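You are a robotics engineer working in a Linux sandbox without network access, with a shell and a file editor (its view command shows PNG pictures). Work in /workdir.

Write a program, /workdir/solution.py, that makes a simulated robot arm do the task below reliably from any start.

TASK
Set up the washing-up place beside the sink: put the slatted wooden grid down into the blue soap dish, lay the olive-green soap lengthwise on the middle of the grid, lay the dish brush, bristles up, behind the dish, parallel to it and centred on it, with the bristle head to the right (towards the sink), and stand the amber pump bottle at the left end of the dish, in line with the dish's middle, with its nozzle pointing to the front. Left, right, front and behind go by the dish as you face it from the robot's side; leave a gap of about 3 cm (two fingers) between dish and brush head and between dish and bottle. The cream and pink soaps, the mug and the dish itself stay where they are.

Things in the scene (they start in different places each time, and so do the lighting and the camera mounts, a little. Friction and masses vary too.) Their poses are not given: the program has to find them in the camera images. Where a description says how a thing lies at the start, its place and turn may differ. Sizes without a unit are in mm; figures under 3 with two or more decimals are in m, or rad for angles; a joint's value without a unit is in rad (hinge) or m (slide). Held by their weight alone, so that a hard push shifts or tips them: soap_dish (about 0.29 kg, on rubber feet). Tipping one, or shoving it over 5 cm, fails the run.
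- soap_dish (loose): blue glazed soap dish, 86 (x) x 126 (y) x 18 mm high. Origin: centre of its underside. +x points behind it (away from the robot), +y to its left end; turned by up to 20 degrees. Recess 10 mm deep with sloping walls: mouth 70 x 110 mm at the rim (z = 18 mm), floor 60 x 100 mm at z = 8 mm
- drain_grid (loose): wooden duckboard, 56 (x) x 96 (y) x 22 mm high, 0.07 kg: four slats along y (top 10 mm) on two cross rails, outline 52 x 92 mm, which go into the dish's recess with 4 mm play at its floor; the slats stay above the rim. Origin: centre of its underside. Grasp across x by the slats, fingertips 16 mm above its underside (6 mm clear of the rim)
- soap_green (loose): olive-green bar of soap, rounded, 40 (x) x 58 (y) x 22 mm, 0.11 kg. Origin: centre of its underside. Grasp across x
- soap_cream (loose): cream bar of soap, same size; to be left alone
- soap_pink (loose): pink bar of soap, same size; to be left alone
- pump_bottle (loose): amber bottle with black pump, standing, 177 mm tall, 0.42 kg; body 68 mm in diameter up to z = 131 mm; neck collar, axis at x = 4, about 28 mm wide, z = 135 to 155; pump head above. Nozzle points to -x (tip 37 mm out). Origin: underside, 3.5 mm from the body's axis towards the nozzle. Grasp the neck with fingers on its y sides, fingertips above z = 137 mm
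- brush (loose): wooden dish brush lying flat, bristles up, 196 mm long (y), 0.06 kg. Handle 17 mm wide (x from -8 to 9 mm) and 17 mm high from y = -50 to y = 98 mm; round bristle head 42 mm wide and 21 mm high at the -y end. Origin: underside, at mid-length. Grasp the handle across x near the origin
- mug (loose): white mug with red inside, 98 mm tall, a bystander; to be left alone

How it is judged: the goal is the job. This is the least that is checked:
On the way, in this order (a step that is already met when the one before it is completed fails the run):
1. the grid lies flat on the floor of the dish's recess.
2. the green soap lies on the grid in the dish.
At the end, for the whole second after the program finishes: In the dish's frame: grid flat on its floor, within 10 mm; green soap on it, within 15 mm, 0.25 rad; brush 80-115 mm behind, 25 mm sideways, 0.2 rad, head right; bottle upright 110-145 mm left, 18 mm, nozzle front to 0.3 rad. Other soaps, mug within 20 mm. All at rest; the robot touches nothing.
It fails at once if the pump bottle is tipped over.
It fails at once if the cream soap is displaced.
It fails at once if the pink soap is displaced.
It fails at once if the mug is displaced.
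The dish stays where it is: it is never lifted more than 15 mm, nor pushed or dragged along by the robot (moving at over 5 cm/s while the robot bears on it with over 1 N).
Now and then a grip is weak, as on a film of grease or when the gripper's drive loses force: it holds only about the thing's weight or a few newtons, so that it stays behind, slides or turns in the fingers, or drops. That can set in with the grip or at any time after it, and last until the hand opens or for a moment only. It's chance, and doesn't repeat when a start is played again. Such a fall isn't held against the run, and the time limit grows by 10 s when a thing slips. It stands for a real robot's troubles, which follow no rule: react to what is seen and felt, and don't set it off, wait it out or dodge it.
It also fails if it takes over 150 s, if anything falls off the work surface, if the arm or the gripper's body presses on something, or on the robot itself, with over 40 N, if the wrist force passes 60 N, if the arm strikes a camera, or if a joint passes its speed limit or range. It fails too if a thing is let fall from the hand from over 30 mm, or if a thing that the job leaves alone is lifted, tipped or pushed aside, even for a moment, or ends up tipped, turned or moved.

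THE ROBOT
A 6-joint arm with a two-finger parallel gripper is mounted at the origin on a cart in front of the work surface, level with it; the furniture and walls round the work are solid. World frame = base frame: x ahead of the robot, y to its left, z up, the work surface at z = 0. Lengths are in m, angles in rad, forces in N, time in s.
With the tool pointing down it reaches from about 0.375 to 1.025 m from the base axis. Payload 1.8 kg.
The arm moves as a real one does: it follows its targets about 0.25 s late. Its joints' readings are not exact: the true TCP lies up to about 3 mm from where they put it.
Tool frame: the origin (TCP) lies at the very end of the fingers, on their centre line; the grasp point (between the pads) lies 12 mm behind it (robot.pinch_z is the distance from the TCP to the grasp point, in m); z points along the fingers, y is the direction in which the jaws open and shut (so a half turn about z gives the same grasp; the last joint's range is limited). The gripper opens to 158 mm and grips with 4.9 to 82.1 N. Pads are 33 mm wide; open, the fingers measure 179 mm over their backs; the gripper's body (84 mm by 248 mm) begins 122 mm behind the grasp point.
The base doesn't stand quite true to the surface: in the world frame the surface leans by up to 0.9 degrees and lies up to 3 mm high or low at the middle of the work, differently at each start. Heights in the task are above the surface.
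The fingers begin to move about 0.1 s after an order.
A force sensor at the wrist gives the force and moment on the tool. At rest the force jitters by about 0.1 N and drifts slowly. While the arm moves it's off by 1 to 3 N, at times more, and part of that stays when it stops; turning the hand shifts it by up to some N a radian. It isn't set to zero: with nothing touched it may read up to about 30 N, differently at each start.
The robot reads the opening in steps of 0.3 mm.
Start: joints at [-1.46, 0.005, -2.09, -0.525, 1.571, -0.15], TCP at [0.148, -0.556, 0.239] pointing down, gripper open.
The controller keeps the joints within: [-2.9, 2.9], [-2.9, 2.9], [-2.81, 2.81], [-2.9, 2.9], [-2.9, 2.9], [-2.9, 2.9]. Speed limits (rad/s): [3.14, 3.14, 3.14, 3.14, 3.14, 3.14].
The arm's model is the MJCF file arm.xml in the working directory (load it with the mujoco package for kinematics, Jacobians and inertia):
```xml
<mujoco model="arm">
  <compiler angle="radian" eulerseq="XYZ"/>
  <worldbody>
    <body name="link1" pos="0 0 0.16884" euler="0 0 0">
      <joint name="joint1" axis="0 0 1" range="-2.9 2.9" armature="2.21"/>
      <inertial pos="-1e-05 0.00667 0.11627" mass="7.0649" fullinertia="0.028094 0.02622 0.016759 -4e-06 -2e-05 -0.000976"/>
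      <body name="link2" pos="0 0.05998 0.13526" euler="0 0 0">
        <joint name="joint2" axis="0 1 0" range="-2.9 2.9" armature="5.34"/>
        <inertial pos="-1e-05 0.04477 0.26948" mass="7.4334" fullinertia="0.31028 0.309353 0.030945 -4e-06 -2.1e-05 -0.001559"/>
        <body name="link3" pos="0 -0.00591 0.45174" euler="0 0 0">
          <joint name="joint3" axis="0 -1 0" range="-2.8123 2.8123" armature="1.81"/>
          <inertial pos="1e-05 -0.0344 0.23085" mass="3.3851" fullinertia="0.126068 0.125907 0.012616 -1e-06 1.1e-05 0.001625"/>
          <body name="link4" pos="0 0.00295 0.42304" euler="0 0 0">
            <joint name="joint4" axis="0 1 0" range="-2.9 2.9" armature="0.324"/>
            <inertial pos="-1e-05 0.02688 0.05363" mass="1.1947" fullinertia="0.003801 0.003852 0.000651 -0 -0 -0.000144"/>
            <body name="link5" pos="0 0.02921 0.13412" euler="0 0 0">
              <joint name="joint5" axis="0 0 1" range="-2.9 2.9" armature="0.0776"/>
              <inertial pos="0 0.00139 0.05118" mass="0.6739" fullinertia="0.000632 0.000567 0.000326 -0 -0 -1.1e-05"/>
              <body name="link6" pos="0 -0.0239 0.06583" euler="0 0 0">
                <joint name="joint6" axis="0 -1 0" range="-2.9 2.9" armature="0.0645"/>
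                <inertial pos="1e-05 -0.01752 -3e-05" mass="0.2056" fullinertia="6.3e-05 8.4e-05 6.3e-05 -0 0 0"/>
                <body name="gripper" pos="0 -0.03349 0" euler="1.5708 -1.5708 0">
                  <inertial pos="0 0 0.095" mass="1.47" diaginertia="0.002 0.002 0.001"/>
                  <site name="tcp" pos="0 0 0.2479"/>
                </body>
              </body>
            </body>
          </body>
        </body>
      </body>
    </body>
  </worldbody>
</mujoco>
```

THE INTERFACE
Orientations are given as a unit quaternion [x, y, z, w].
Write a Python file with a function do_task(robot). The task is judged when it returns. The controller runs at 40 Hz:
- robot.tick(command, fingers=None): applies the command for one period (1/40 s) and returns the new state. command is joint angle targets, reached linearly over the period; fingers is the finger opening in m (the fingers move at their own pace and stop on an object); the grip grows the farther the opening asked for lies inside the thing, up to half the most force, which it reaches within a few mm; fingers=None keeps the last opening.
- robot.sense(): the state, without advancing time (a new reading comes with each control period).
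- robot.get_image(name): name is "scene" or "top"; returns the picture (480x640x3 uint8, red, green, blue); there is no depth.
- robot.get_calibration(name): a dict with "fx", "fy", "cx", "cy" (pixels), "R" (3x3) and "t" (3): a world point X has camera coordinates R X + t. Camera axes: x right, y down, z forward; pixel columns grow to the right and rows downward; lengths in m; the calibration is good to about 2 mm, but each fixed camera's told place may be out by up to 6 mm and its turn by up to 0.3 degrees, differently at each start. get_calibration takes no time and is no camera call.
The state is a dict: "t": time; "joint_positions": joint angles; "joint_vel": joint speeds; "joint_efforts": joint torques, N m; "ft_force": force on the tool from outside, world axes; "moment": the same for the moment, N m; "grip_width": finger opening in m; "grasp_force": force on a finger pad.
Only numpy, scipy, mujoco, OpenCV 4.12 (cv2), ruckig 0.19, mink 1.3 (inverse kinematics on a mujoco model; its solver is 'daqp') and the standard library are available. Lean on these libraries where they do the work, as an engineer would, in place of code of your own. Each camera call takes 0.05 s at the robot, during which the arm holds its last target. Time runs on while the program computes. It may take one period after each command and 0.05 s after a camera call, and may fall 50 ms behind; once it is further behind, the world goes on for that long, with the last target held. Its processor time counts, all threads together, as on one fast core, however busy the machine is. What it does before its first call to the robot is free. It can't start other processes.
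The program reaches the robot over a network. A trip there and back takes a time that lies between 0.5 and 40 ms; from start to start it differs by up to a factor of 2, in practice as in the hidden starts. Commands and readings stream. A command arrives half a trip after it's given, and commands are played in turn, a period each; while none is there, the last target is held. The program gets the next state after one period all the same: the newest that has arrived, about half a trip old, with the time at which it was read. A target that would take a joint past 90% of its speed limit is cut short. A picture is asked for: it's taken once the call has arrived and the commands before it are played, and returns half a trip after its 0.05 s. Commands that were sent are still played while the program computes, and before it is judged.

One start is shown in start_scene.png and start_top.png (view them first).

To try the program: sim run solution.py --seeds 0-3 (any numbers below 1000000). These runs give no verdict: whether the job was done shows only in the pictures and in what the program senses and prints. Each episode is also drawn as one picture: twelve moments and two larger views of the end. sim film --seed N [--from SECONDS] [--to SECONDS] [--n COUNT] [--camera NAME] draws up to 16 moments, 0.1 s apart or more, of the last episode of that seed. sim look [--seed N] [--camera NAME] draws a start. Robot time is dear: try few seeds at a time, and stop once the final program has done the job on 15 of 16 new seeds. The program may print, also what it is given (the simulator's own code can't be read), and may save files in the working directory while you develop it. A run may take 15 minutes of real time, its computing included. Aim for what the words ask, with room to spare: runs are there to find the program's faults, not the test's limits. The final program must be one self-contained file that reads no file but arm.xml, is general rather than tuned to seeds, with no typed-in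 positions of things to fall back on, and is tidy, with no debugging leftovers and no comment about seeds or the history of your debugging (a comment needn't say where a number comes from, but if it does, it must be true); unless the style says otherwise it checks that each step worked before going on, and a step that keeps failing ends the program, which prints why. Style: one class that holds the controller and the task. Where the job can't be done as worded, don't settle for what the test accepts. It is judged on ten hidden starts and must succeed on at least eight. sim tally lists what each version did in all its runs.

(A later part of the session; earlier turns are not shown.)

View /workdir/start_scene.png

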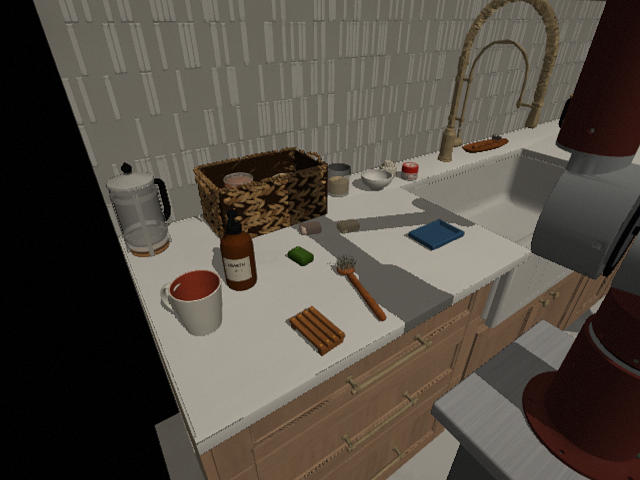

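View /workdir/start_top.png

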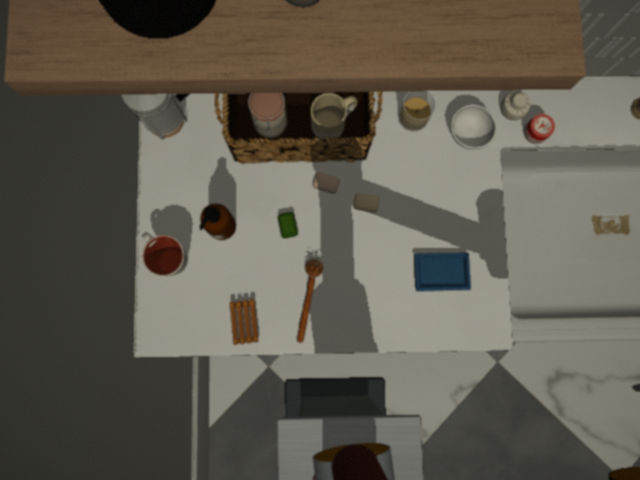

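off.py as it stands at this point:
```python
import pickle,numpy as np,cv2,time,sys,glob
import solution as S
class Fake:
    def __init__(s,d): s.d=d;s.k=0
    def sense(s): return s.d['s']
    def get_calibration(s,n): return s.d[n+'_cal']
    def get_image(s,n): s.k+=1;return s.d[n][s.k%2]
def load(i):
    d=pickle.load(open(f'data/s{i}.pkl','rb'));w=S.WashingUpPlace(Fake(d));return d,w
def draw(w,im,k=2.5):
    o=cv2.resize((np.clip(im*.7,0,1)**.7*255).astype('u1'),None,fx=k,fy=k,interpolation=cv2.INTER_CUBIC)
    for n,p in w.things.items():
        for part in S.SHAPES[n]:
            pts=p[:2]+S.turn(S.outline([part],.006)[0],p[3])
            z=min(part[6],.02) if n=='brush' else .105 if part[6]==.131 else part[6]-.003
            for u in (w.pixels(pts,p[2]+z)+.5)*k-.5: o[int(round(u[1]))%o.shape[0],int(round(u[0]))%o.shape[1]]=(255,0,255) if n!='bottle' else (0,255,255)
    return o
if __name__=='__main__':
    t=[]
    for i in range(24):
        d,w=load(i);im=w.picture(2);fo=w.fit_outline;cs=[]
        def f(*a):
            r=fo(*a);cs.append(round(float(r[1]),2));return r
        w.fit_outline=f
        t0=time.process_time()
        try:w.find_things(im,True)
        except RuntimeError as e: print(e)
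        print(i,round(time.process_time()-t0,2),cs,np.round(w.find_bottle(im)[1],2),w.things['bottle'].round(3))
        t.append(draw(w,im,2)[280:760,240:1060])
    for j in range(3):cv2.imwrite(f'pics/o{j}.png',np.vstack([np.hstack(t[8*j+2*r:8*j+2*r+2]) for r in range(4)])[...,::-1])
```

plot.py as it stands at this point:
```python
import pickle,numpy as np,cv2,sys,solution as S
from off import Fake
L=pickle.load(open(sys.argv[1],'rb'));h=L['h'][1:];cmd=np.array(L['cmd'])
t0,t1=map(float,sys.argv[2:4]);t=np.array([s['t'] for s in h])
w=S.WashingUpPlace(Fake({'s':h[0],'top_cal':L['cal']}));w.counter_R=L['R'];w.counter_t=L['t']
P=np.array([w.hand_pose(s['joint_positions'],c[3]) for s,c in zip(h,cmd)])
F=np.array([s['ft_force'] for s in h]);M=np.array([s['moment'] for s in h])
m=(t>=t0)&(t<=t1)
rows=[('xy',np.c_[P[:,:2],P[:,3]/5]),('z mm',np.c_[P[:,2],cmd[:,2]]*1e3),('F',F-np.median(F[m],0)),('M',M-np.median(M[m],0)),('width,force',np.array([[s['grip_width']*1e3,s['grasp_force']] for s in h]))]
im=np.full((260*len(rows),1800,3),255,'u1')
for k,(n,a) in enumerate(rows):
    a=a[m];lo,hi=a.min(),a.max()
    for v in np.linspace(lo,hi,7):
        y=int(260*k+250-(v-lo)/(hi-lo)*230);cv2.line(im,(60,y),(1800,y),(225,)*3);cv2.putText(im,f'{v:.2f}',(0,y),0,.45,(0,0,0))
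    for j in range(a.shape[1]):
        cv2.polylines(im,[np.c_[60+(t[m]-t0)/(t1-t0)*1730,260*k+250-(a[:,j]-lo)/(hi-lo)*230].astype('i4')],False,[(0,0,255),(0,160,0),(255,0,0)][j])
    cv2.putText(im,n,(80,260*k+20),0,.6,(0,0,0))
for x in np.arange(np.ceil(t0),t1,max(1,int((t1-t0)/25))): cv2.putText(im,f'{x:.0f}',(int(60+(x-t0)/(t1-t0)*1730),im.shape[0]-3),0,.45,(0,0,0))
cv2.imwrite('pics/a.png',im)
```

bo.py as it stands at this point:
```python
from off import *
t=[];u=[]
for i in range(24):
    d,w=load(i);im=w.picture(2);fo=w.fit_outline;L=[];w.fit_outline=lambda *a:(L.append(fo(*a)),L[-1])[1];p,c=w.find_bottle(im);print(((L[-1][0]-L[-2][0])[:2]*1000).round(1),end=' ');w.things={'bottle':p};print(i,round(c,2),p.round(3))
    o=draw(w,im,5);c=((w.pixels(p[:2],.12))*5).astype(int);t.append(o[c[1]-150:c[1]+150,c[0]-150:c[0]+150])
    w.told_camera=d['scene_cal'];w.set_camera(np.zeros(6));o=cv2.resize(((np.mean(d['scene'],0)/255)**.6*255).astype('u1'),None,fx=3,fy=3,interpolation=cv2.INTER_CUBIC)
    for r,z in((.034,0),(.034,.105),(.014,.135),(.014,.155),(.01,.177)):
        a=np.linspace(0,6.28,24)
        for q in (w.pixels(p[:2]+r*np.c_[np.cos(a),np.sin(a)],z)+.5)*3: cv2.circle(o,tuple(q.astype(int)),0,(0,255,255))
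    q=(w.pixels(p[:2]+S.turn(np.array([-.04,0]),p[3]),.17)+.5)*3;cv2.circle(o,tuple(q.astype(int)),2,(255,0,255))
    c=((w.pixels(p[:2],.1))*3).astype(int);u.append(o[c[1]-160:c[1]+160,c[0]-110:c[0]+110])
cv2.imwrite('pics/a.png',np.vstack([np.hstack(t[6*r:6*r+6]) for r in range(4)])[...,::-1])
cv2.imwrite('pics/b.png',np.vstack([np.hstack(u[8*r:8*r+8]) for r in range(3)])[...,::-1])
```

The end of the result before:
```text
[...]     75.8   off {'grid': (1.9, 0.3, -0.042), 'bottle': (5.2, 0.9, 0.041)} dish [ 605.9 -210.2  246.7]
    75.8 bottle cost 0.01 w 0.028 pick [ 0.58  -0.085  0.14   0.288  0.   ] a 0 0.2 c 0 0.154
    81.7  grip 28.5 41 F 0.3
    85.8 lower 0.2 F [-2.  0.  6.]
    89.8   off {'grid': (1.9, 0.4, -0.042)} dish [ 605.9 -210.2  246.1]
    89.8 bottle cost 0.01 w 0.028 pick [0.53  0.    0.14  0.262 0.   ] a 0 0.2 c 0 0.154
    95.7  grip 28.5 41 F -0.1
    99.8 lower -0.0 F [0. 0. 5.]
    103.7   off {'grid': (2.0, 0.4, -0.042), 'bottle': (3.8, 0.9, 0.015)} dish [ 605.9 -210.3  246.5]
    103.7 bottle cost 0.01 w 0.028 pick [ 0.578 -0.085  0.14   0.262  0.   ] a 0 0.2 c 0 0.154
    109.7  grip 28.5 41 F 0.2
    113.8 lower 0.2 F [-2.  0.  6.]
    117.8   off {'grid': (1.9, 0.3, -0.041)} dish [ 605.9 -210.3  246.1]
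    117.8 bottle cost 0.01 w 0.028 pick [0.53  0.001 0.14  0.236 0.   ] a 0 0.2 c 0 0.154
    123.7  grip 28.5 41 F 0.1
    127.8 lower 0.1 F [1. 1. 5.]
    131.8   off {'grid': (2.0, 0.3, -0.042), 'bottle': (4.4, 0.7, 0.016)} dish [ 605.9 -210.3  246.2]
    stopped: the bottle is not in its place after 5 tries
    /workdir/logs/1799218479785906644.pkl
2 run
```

```bash
cd /workdir; grep drawn A.txt B.txt; cat > looks.py <<'E'
import pickle,numpy as np,cv2,sys,solution as S
from off import Fake,draw
L=pickle.load(open(sys.argv[1],'rb'))
w=S.WashingUpPlace(Fake({'s':L['h'][0],'top_cal':L['cal']}));w.counter_R=L['R'];w.counter_t=L['t'];w.set_camera(L['corr'])
T=[a[1] for n,a in L['ev'] if a[0]=='things'];P=[L['pics'][0][1]]+[p for n,p in L['pics'][7:]]
t=[]
for th,im in list(zip(T,P))[:6]:
    w.things=th;print({k:v.round(3).tolist() for k,v in th.items() if k in S.GOALS});c=w.pixels(th['dish'][:2]+[0,.06],0.).astype(int)*4;t.append(draw(w,im.astype('f4'),4)[c[1]-300:c[1]+300,c[0]-330:c[0]+330])
while len(t)<6:t.append(t[0]*0)
cv2.imwrite('pics/a.png',np.vstack([np.hstack(t[:3]),np.hstack(t[3:])])[...,::-1])
E
python looks.py logs/1799218479785906644.pkl; cp pics/a.png pics/b.png;  python looks.py logs/1799218451743075484.pkl; cp pics/a.png pics/c.png; python plot.py logs/1799218451743075484.pkl 26 38
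```

View /workdir/pics/b.png

View /workdir/pics/c.png

View /workdir/pics/a.png

```text
A.txt:seed 3 drawn, picture: /workdir/pics/film_33_3.png
A.txt:seed 6 drawn, picture: /workdir/pics/film_33_6.png
B.txt:seed 7 drawn, picture: /workdir/pics/film_35_7.png
B.txt:seed 14 drawn, picture: /workdir/pics/film_35_14.png
{'bottle': [0.494, 0.026, 0.0, -0.445], 'grid': [0.655, 0.196, 0.0, 0.594], 'soap': [0.64, 0.064, 0.0, 2.504], 'brush': [0.415, 0.212, 0.0, 1.351]}
{'bottle': [0.494, 0.026, 0.0, -0.445], 'grid': [0.606, -0.212, 0.008, 0.247], 'soap': [0.64, 0.064, 0.0, 2.503], 'brush': [0.415, 0.212, 0.0, 1.351]}
{'bottle': [0.494, 0.026, 0.0, -0.445], 'grid': [0.608, -0.209, 0.008, 0.204], 'soap': [0.698, -0.145, 0.0, 0.308], 'brush': [0.415, 0.212, 0.0, 1.351]}
{'bottle': [0.58, -0.085, 0.0, 0.288], 'grid': [0.608, -0.21, 0.008, 0.205], 'soap': [0.698, -0.145, 0.0, 0.306], 'brush': [0.415, 0.212, 0.0, 1.353]}
{'bottle': [0.53, 0.0, 0.0, 0.262], 'grid': [0.608, -0.209, 0.008, 0.204], 'soap': [0.698, -0.145, 0.0, 0.305], 'brush': [0.415, 0.212, 0.0, 1.352]}
{'bottle': [0.578, -0.085, 0.0, 0.262], 'grid': [0.608, -0.209, 0.008, 0.205], 'soap': [0.698, -0.145, 0.0, 0.308], 'brush': [0.415, 0.212, 0.0, 1.352]}
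{'bottle': [0.639, 0.305, 0.0, 0.785], 'grid': [0.41, 0.275, 0.0, 2.714], 'soap': [0.626, 0.196, 0.0, 2.16], 'brush': [0.418, 0.135, 0.0, 1.459]}
{'bottle': [0.639, 0.305, 0.0, 0.785], 'grid': [0.591, -0.251, 0.008, 2.948], 'soap': [0.626, 0.196, 0.0, 2.148], 'brush': [0.418, 0.135, 0.0, 1.459]}
{'bottle': [0.639, 0.305, 0.0, 0.759], 'grid': [0.592, -0.251, 0.008, 2.942], 'soap': [0.501, -0.201, 0.0, 2.73], 'brush': [0.418, 0.135, 0.0, 1.459]}
{'bottle': [0.639, 0.305, 0.0, 0.759], 'grid': [0.592, -0.251, 0.008, 2.942], 'soap': [0.59, -0.252, 0.03, 2.944], 'brush': [0.418, 0.135, 0.0, 1.459]}
{'bottle': [0.639, 0.305, 0.0, 0.759], 'grid': [0.592, -0.251, 0.008, 2.944], 'soap': [0.59, -0.252, 0.03, 2.935], 'brush': [0.648, -0.168, 0.0, 0.17]}
{'bottle': [0.639, 0.305, 0.0, 0.759], 'grid': [0.592, -0.251, 0.008, 2.943], 'soap': [0.59, -0.252, 0.03, 2.936], 'brush': [0.683, -0.269, 0.0, 6.093]}
```

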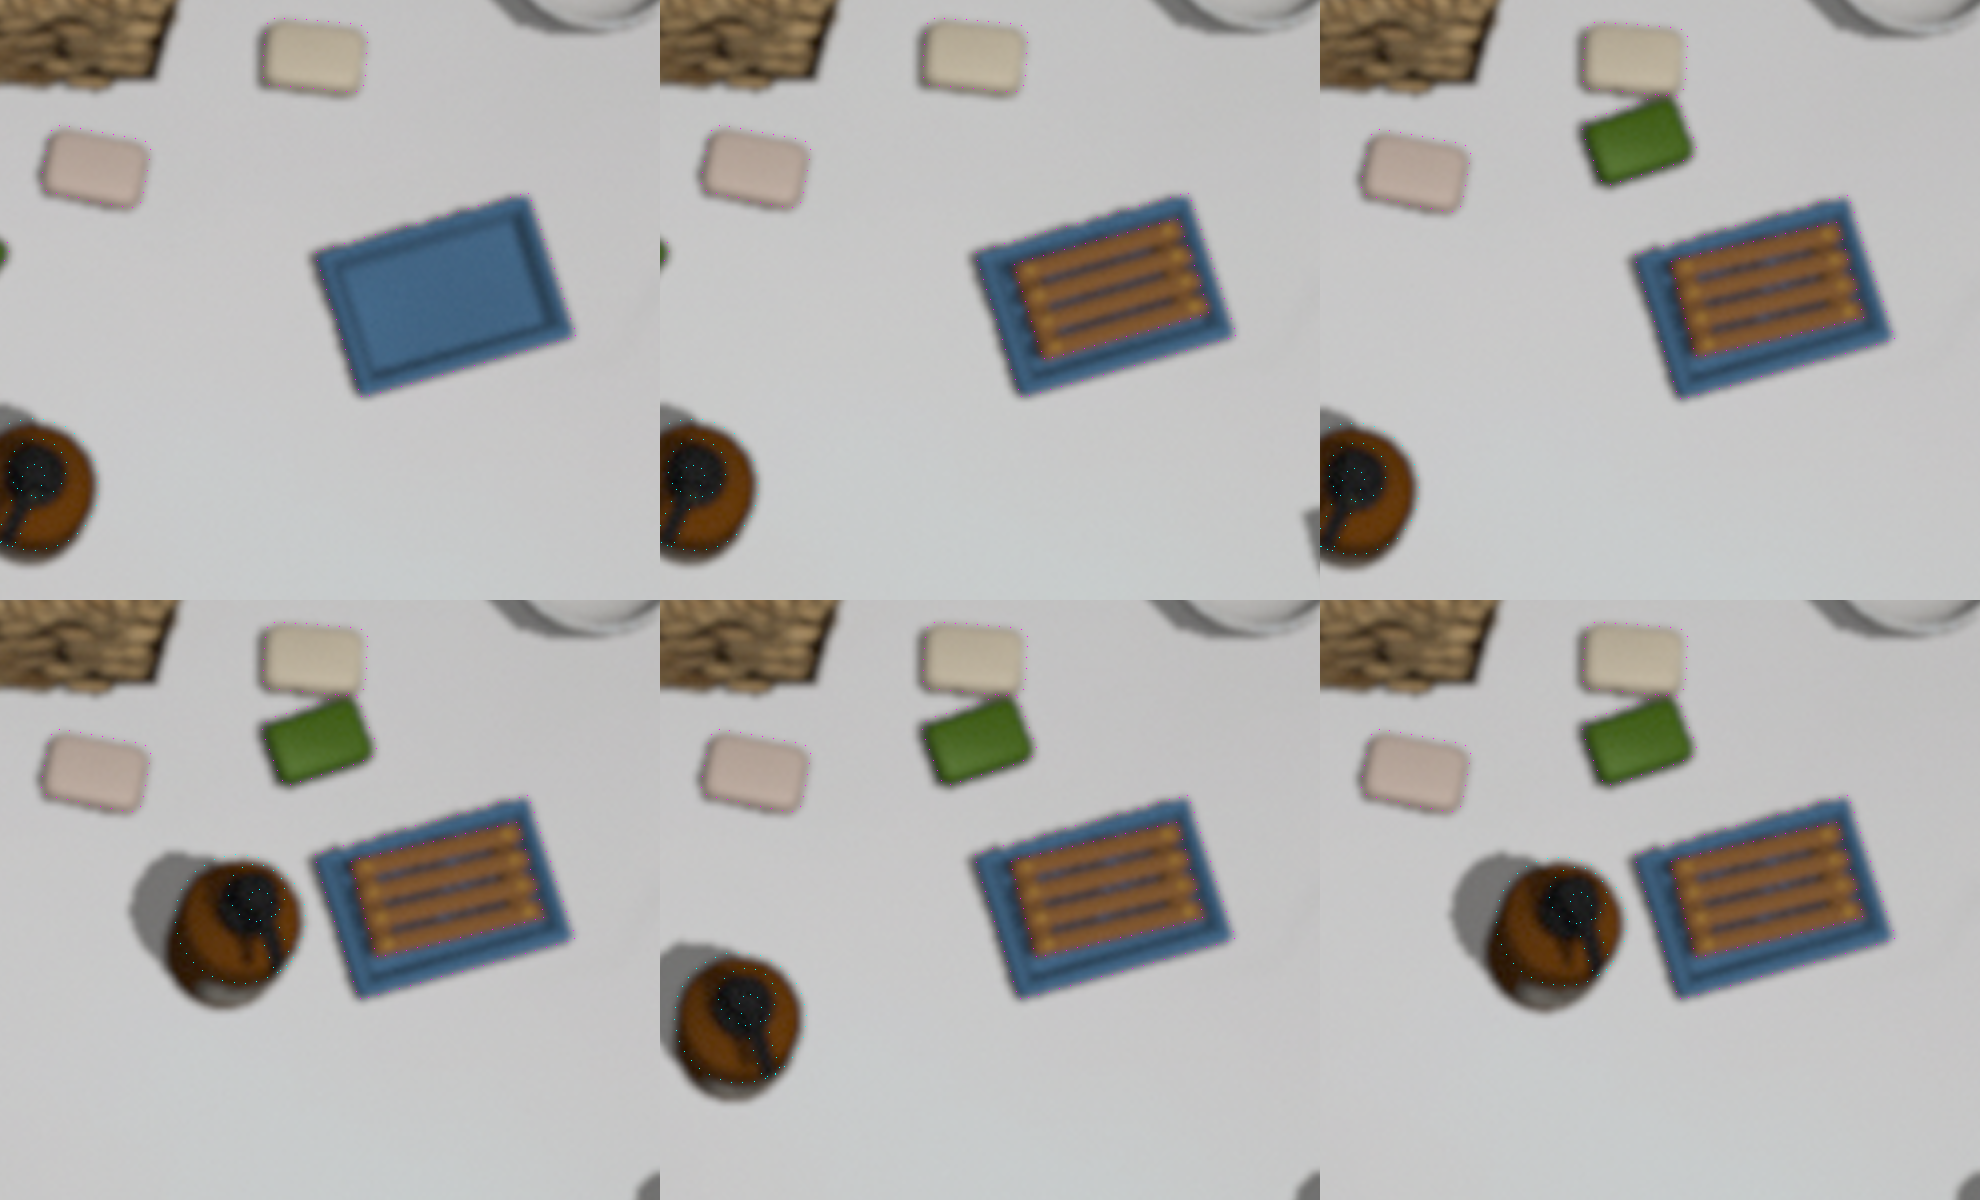

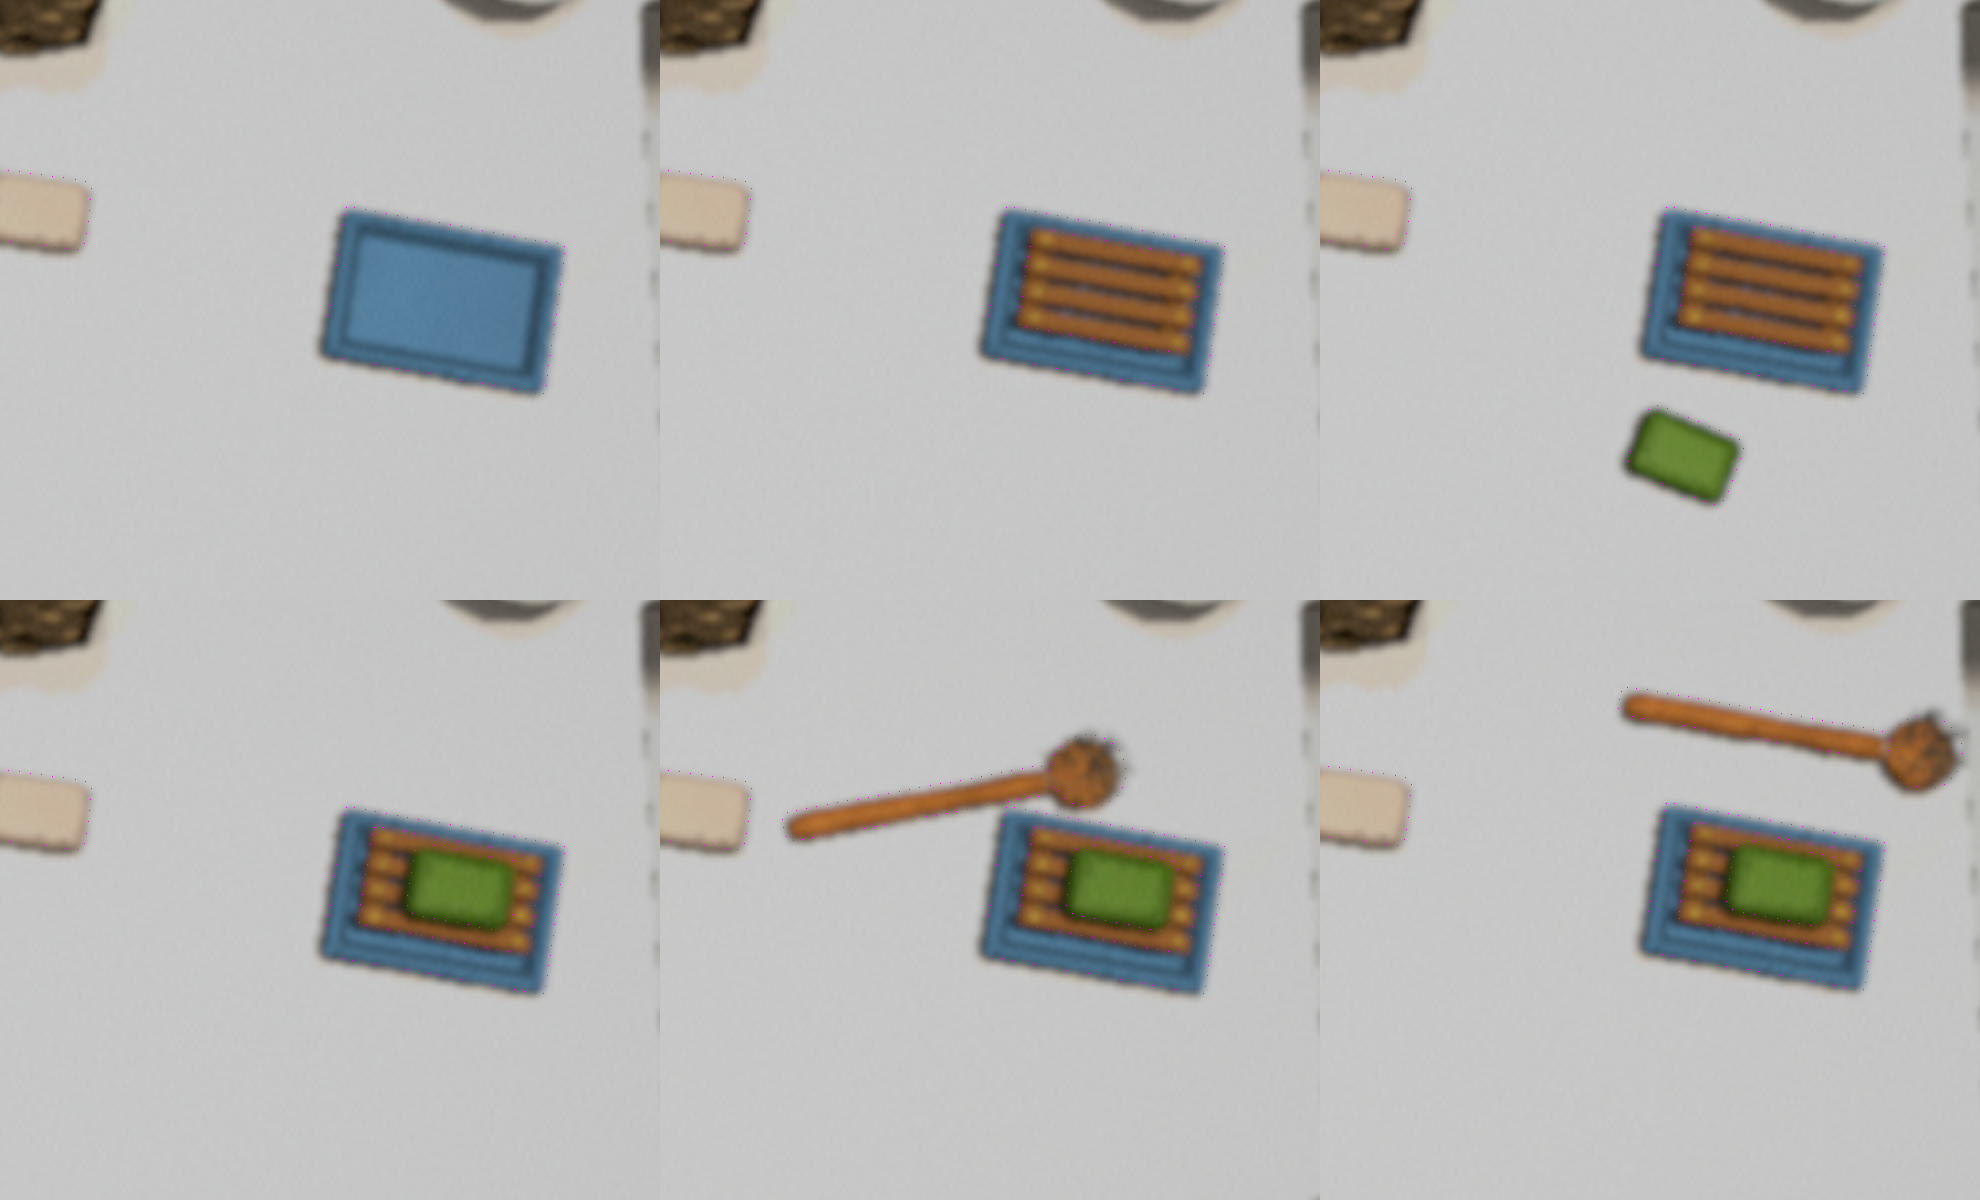

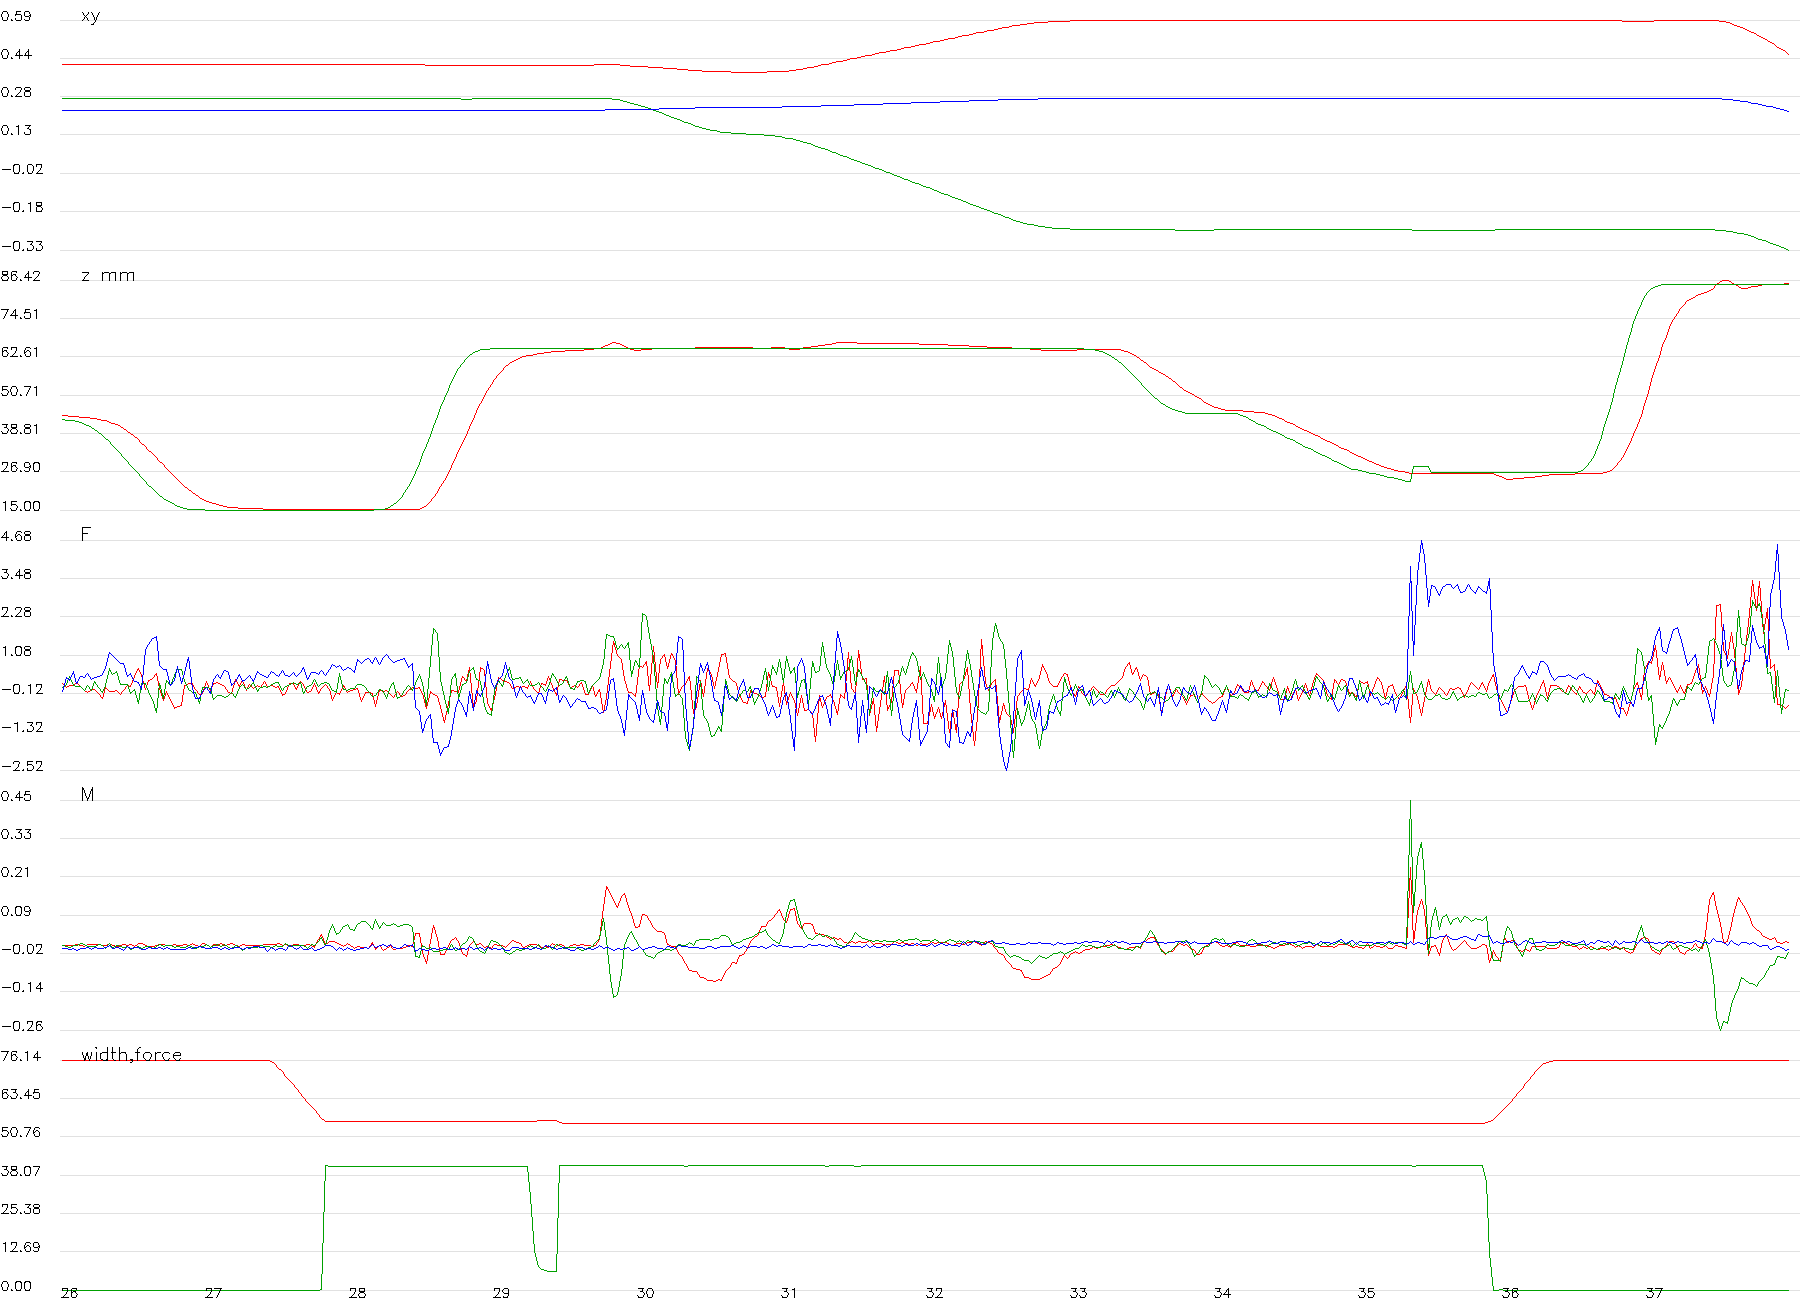

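```bash
cd /workdir; python plot.py logs/1799218451743075484.pkl 45 53; cat > capfit.py <<'E'
import pickle,glob,numpy as np
c=np.array([pickle.load(open(f,'rb'))['corr'] for f in glob.glob('logs/*')]);print(c.mean(0)*1e3,c.std(0)*1e3)
E
python capfit.py; sed -i 's/^NECK_SIDE = .*/NECK_SIDE = [(0, .135), (0, .155), (.005, .176)]/' solution.py; sed -i 's/(L\[-1\]\[0\]-L\[-2\]\[0\])/(L[1][0]-L[0][0])/' bo.py; python bo.py | cut -c1-45
```

View /workdir/pics/film_35_7.png

```text
[ 1.12798049 -1.4450894  -3.5728846   0.87423818 -0.94212117  1.79222752] [1.93162765 2.27310233 3.14623331 1.91078093 0.8144754  2.41118918]
[ 2.7 -1.2] 0 0.89 [ 0.358  0.315  0.    -0.6
[0.5 0.7] 1 0.81 [0.634 0.289 0.    0.576]
[-1.1 -0.6] 2 0.84 [0.629 0.247 0.    0.759]
[-1.7 -0.1] 3 0.85 [ 0.51   0.252  0.    -0.4
[-0.5 -1. ] 4 0.89 [ 0.466  0.031  0.    -0.1
[ 0.3 -0.3] 5 0.79 [0.621 0.348 0.    0.759]
[-0.3 -1.2] 6 0.54 [ 0.576  0.267  0.    -0.8
[-2.2 -2.1] 7 0.8 [0.637 0.304 0.    0.785]
[0.9 0.7] 8 0.82 [ 0.64   0.352  0.    -0.367
[-0.4 -0.2] 9 0.81 [ 0.6    0.296  0.    -0.4
[ 0.3 -1.2] 10 0.58 [ 0.676  0.255  0.    -0.
[-0.   0.6] 11 0.82 [0.602 0.305 0.    0.236]
[-1.5 -0.1] 12 0.82 [ 0.621  0.334  0.    -0.
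[ 0.4 -0.1] 13 0.5 [0.66  0.252 0.    0.026]
[-2.1 -0.2] 14 0.88 [ 0.491  0.034  0.    -0.
[-1.  -1.9] 15 0.58 [ 0.617  0.289  0.    -0.
[-0.5 -1.1] 16 0.54 [0.623 0.342 0.    0.052]
[0.  0.5] 17 0.94 [0.52  0.227 0.    0.209]
[-1.9 -0.6] 18 0.8 [0.559 0.359 0.    0.314]
[-0.8 -0.9] 19 0.61 [ 0.426  0.037  0.    -0.
[-0.3 -0.2] 20 0.6 [0.613 0.33  0.    0.471]
[ 1.9 -0.3] 21 0.48 [ 0.416  0.149  0.    -0.
[-0.4  1.3] 22 0.92 [ 0.516  0.039  0.    -0.
[-1.6  0.9] 23 0.86 [0.657 0.221 0.    0.026]
```

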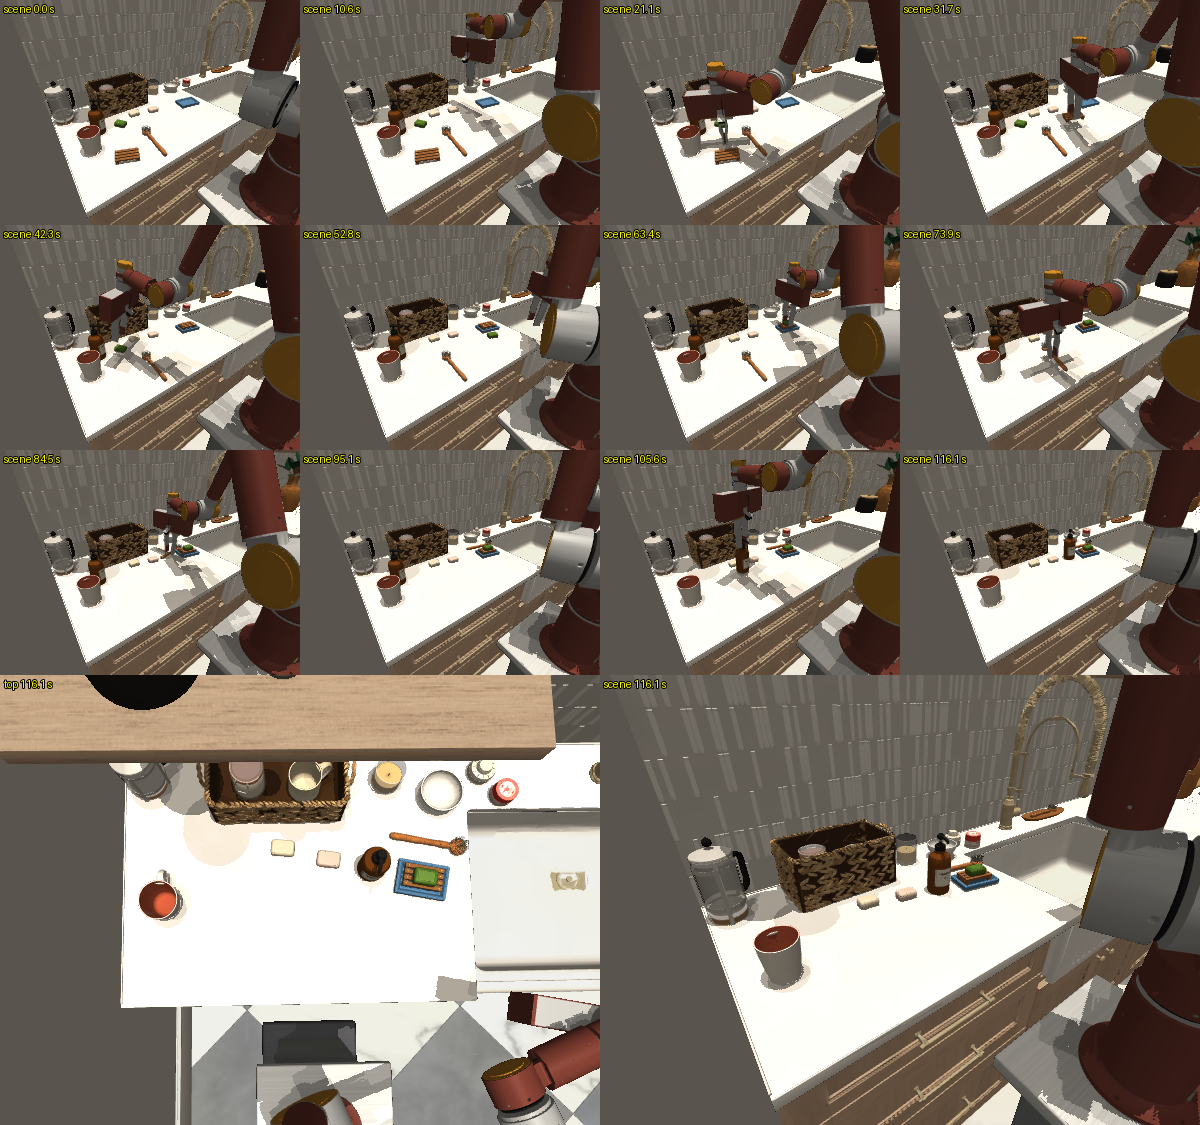

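```bash
cd /workdir; python plot.py logs/1799218451743075484.pkl 45 53; sim film --seed 7 --from 48.8 --to 51.4 --n 12
```

View /workdir/pics/a.png

```text
picture: /workdir/pics/part_1_7.png
```

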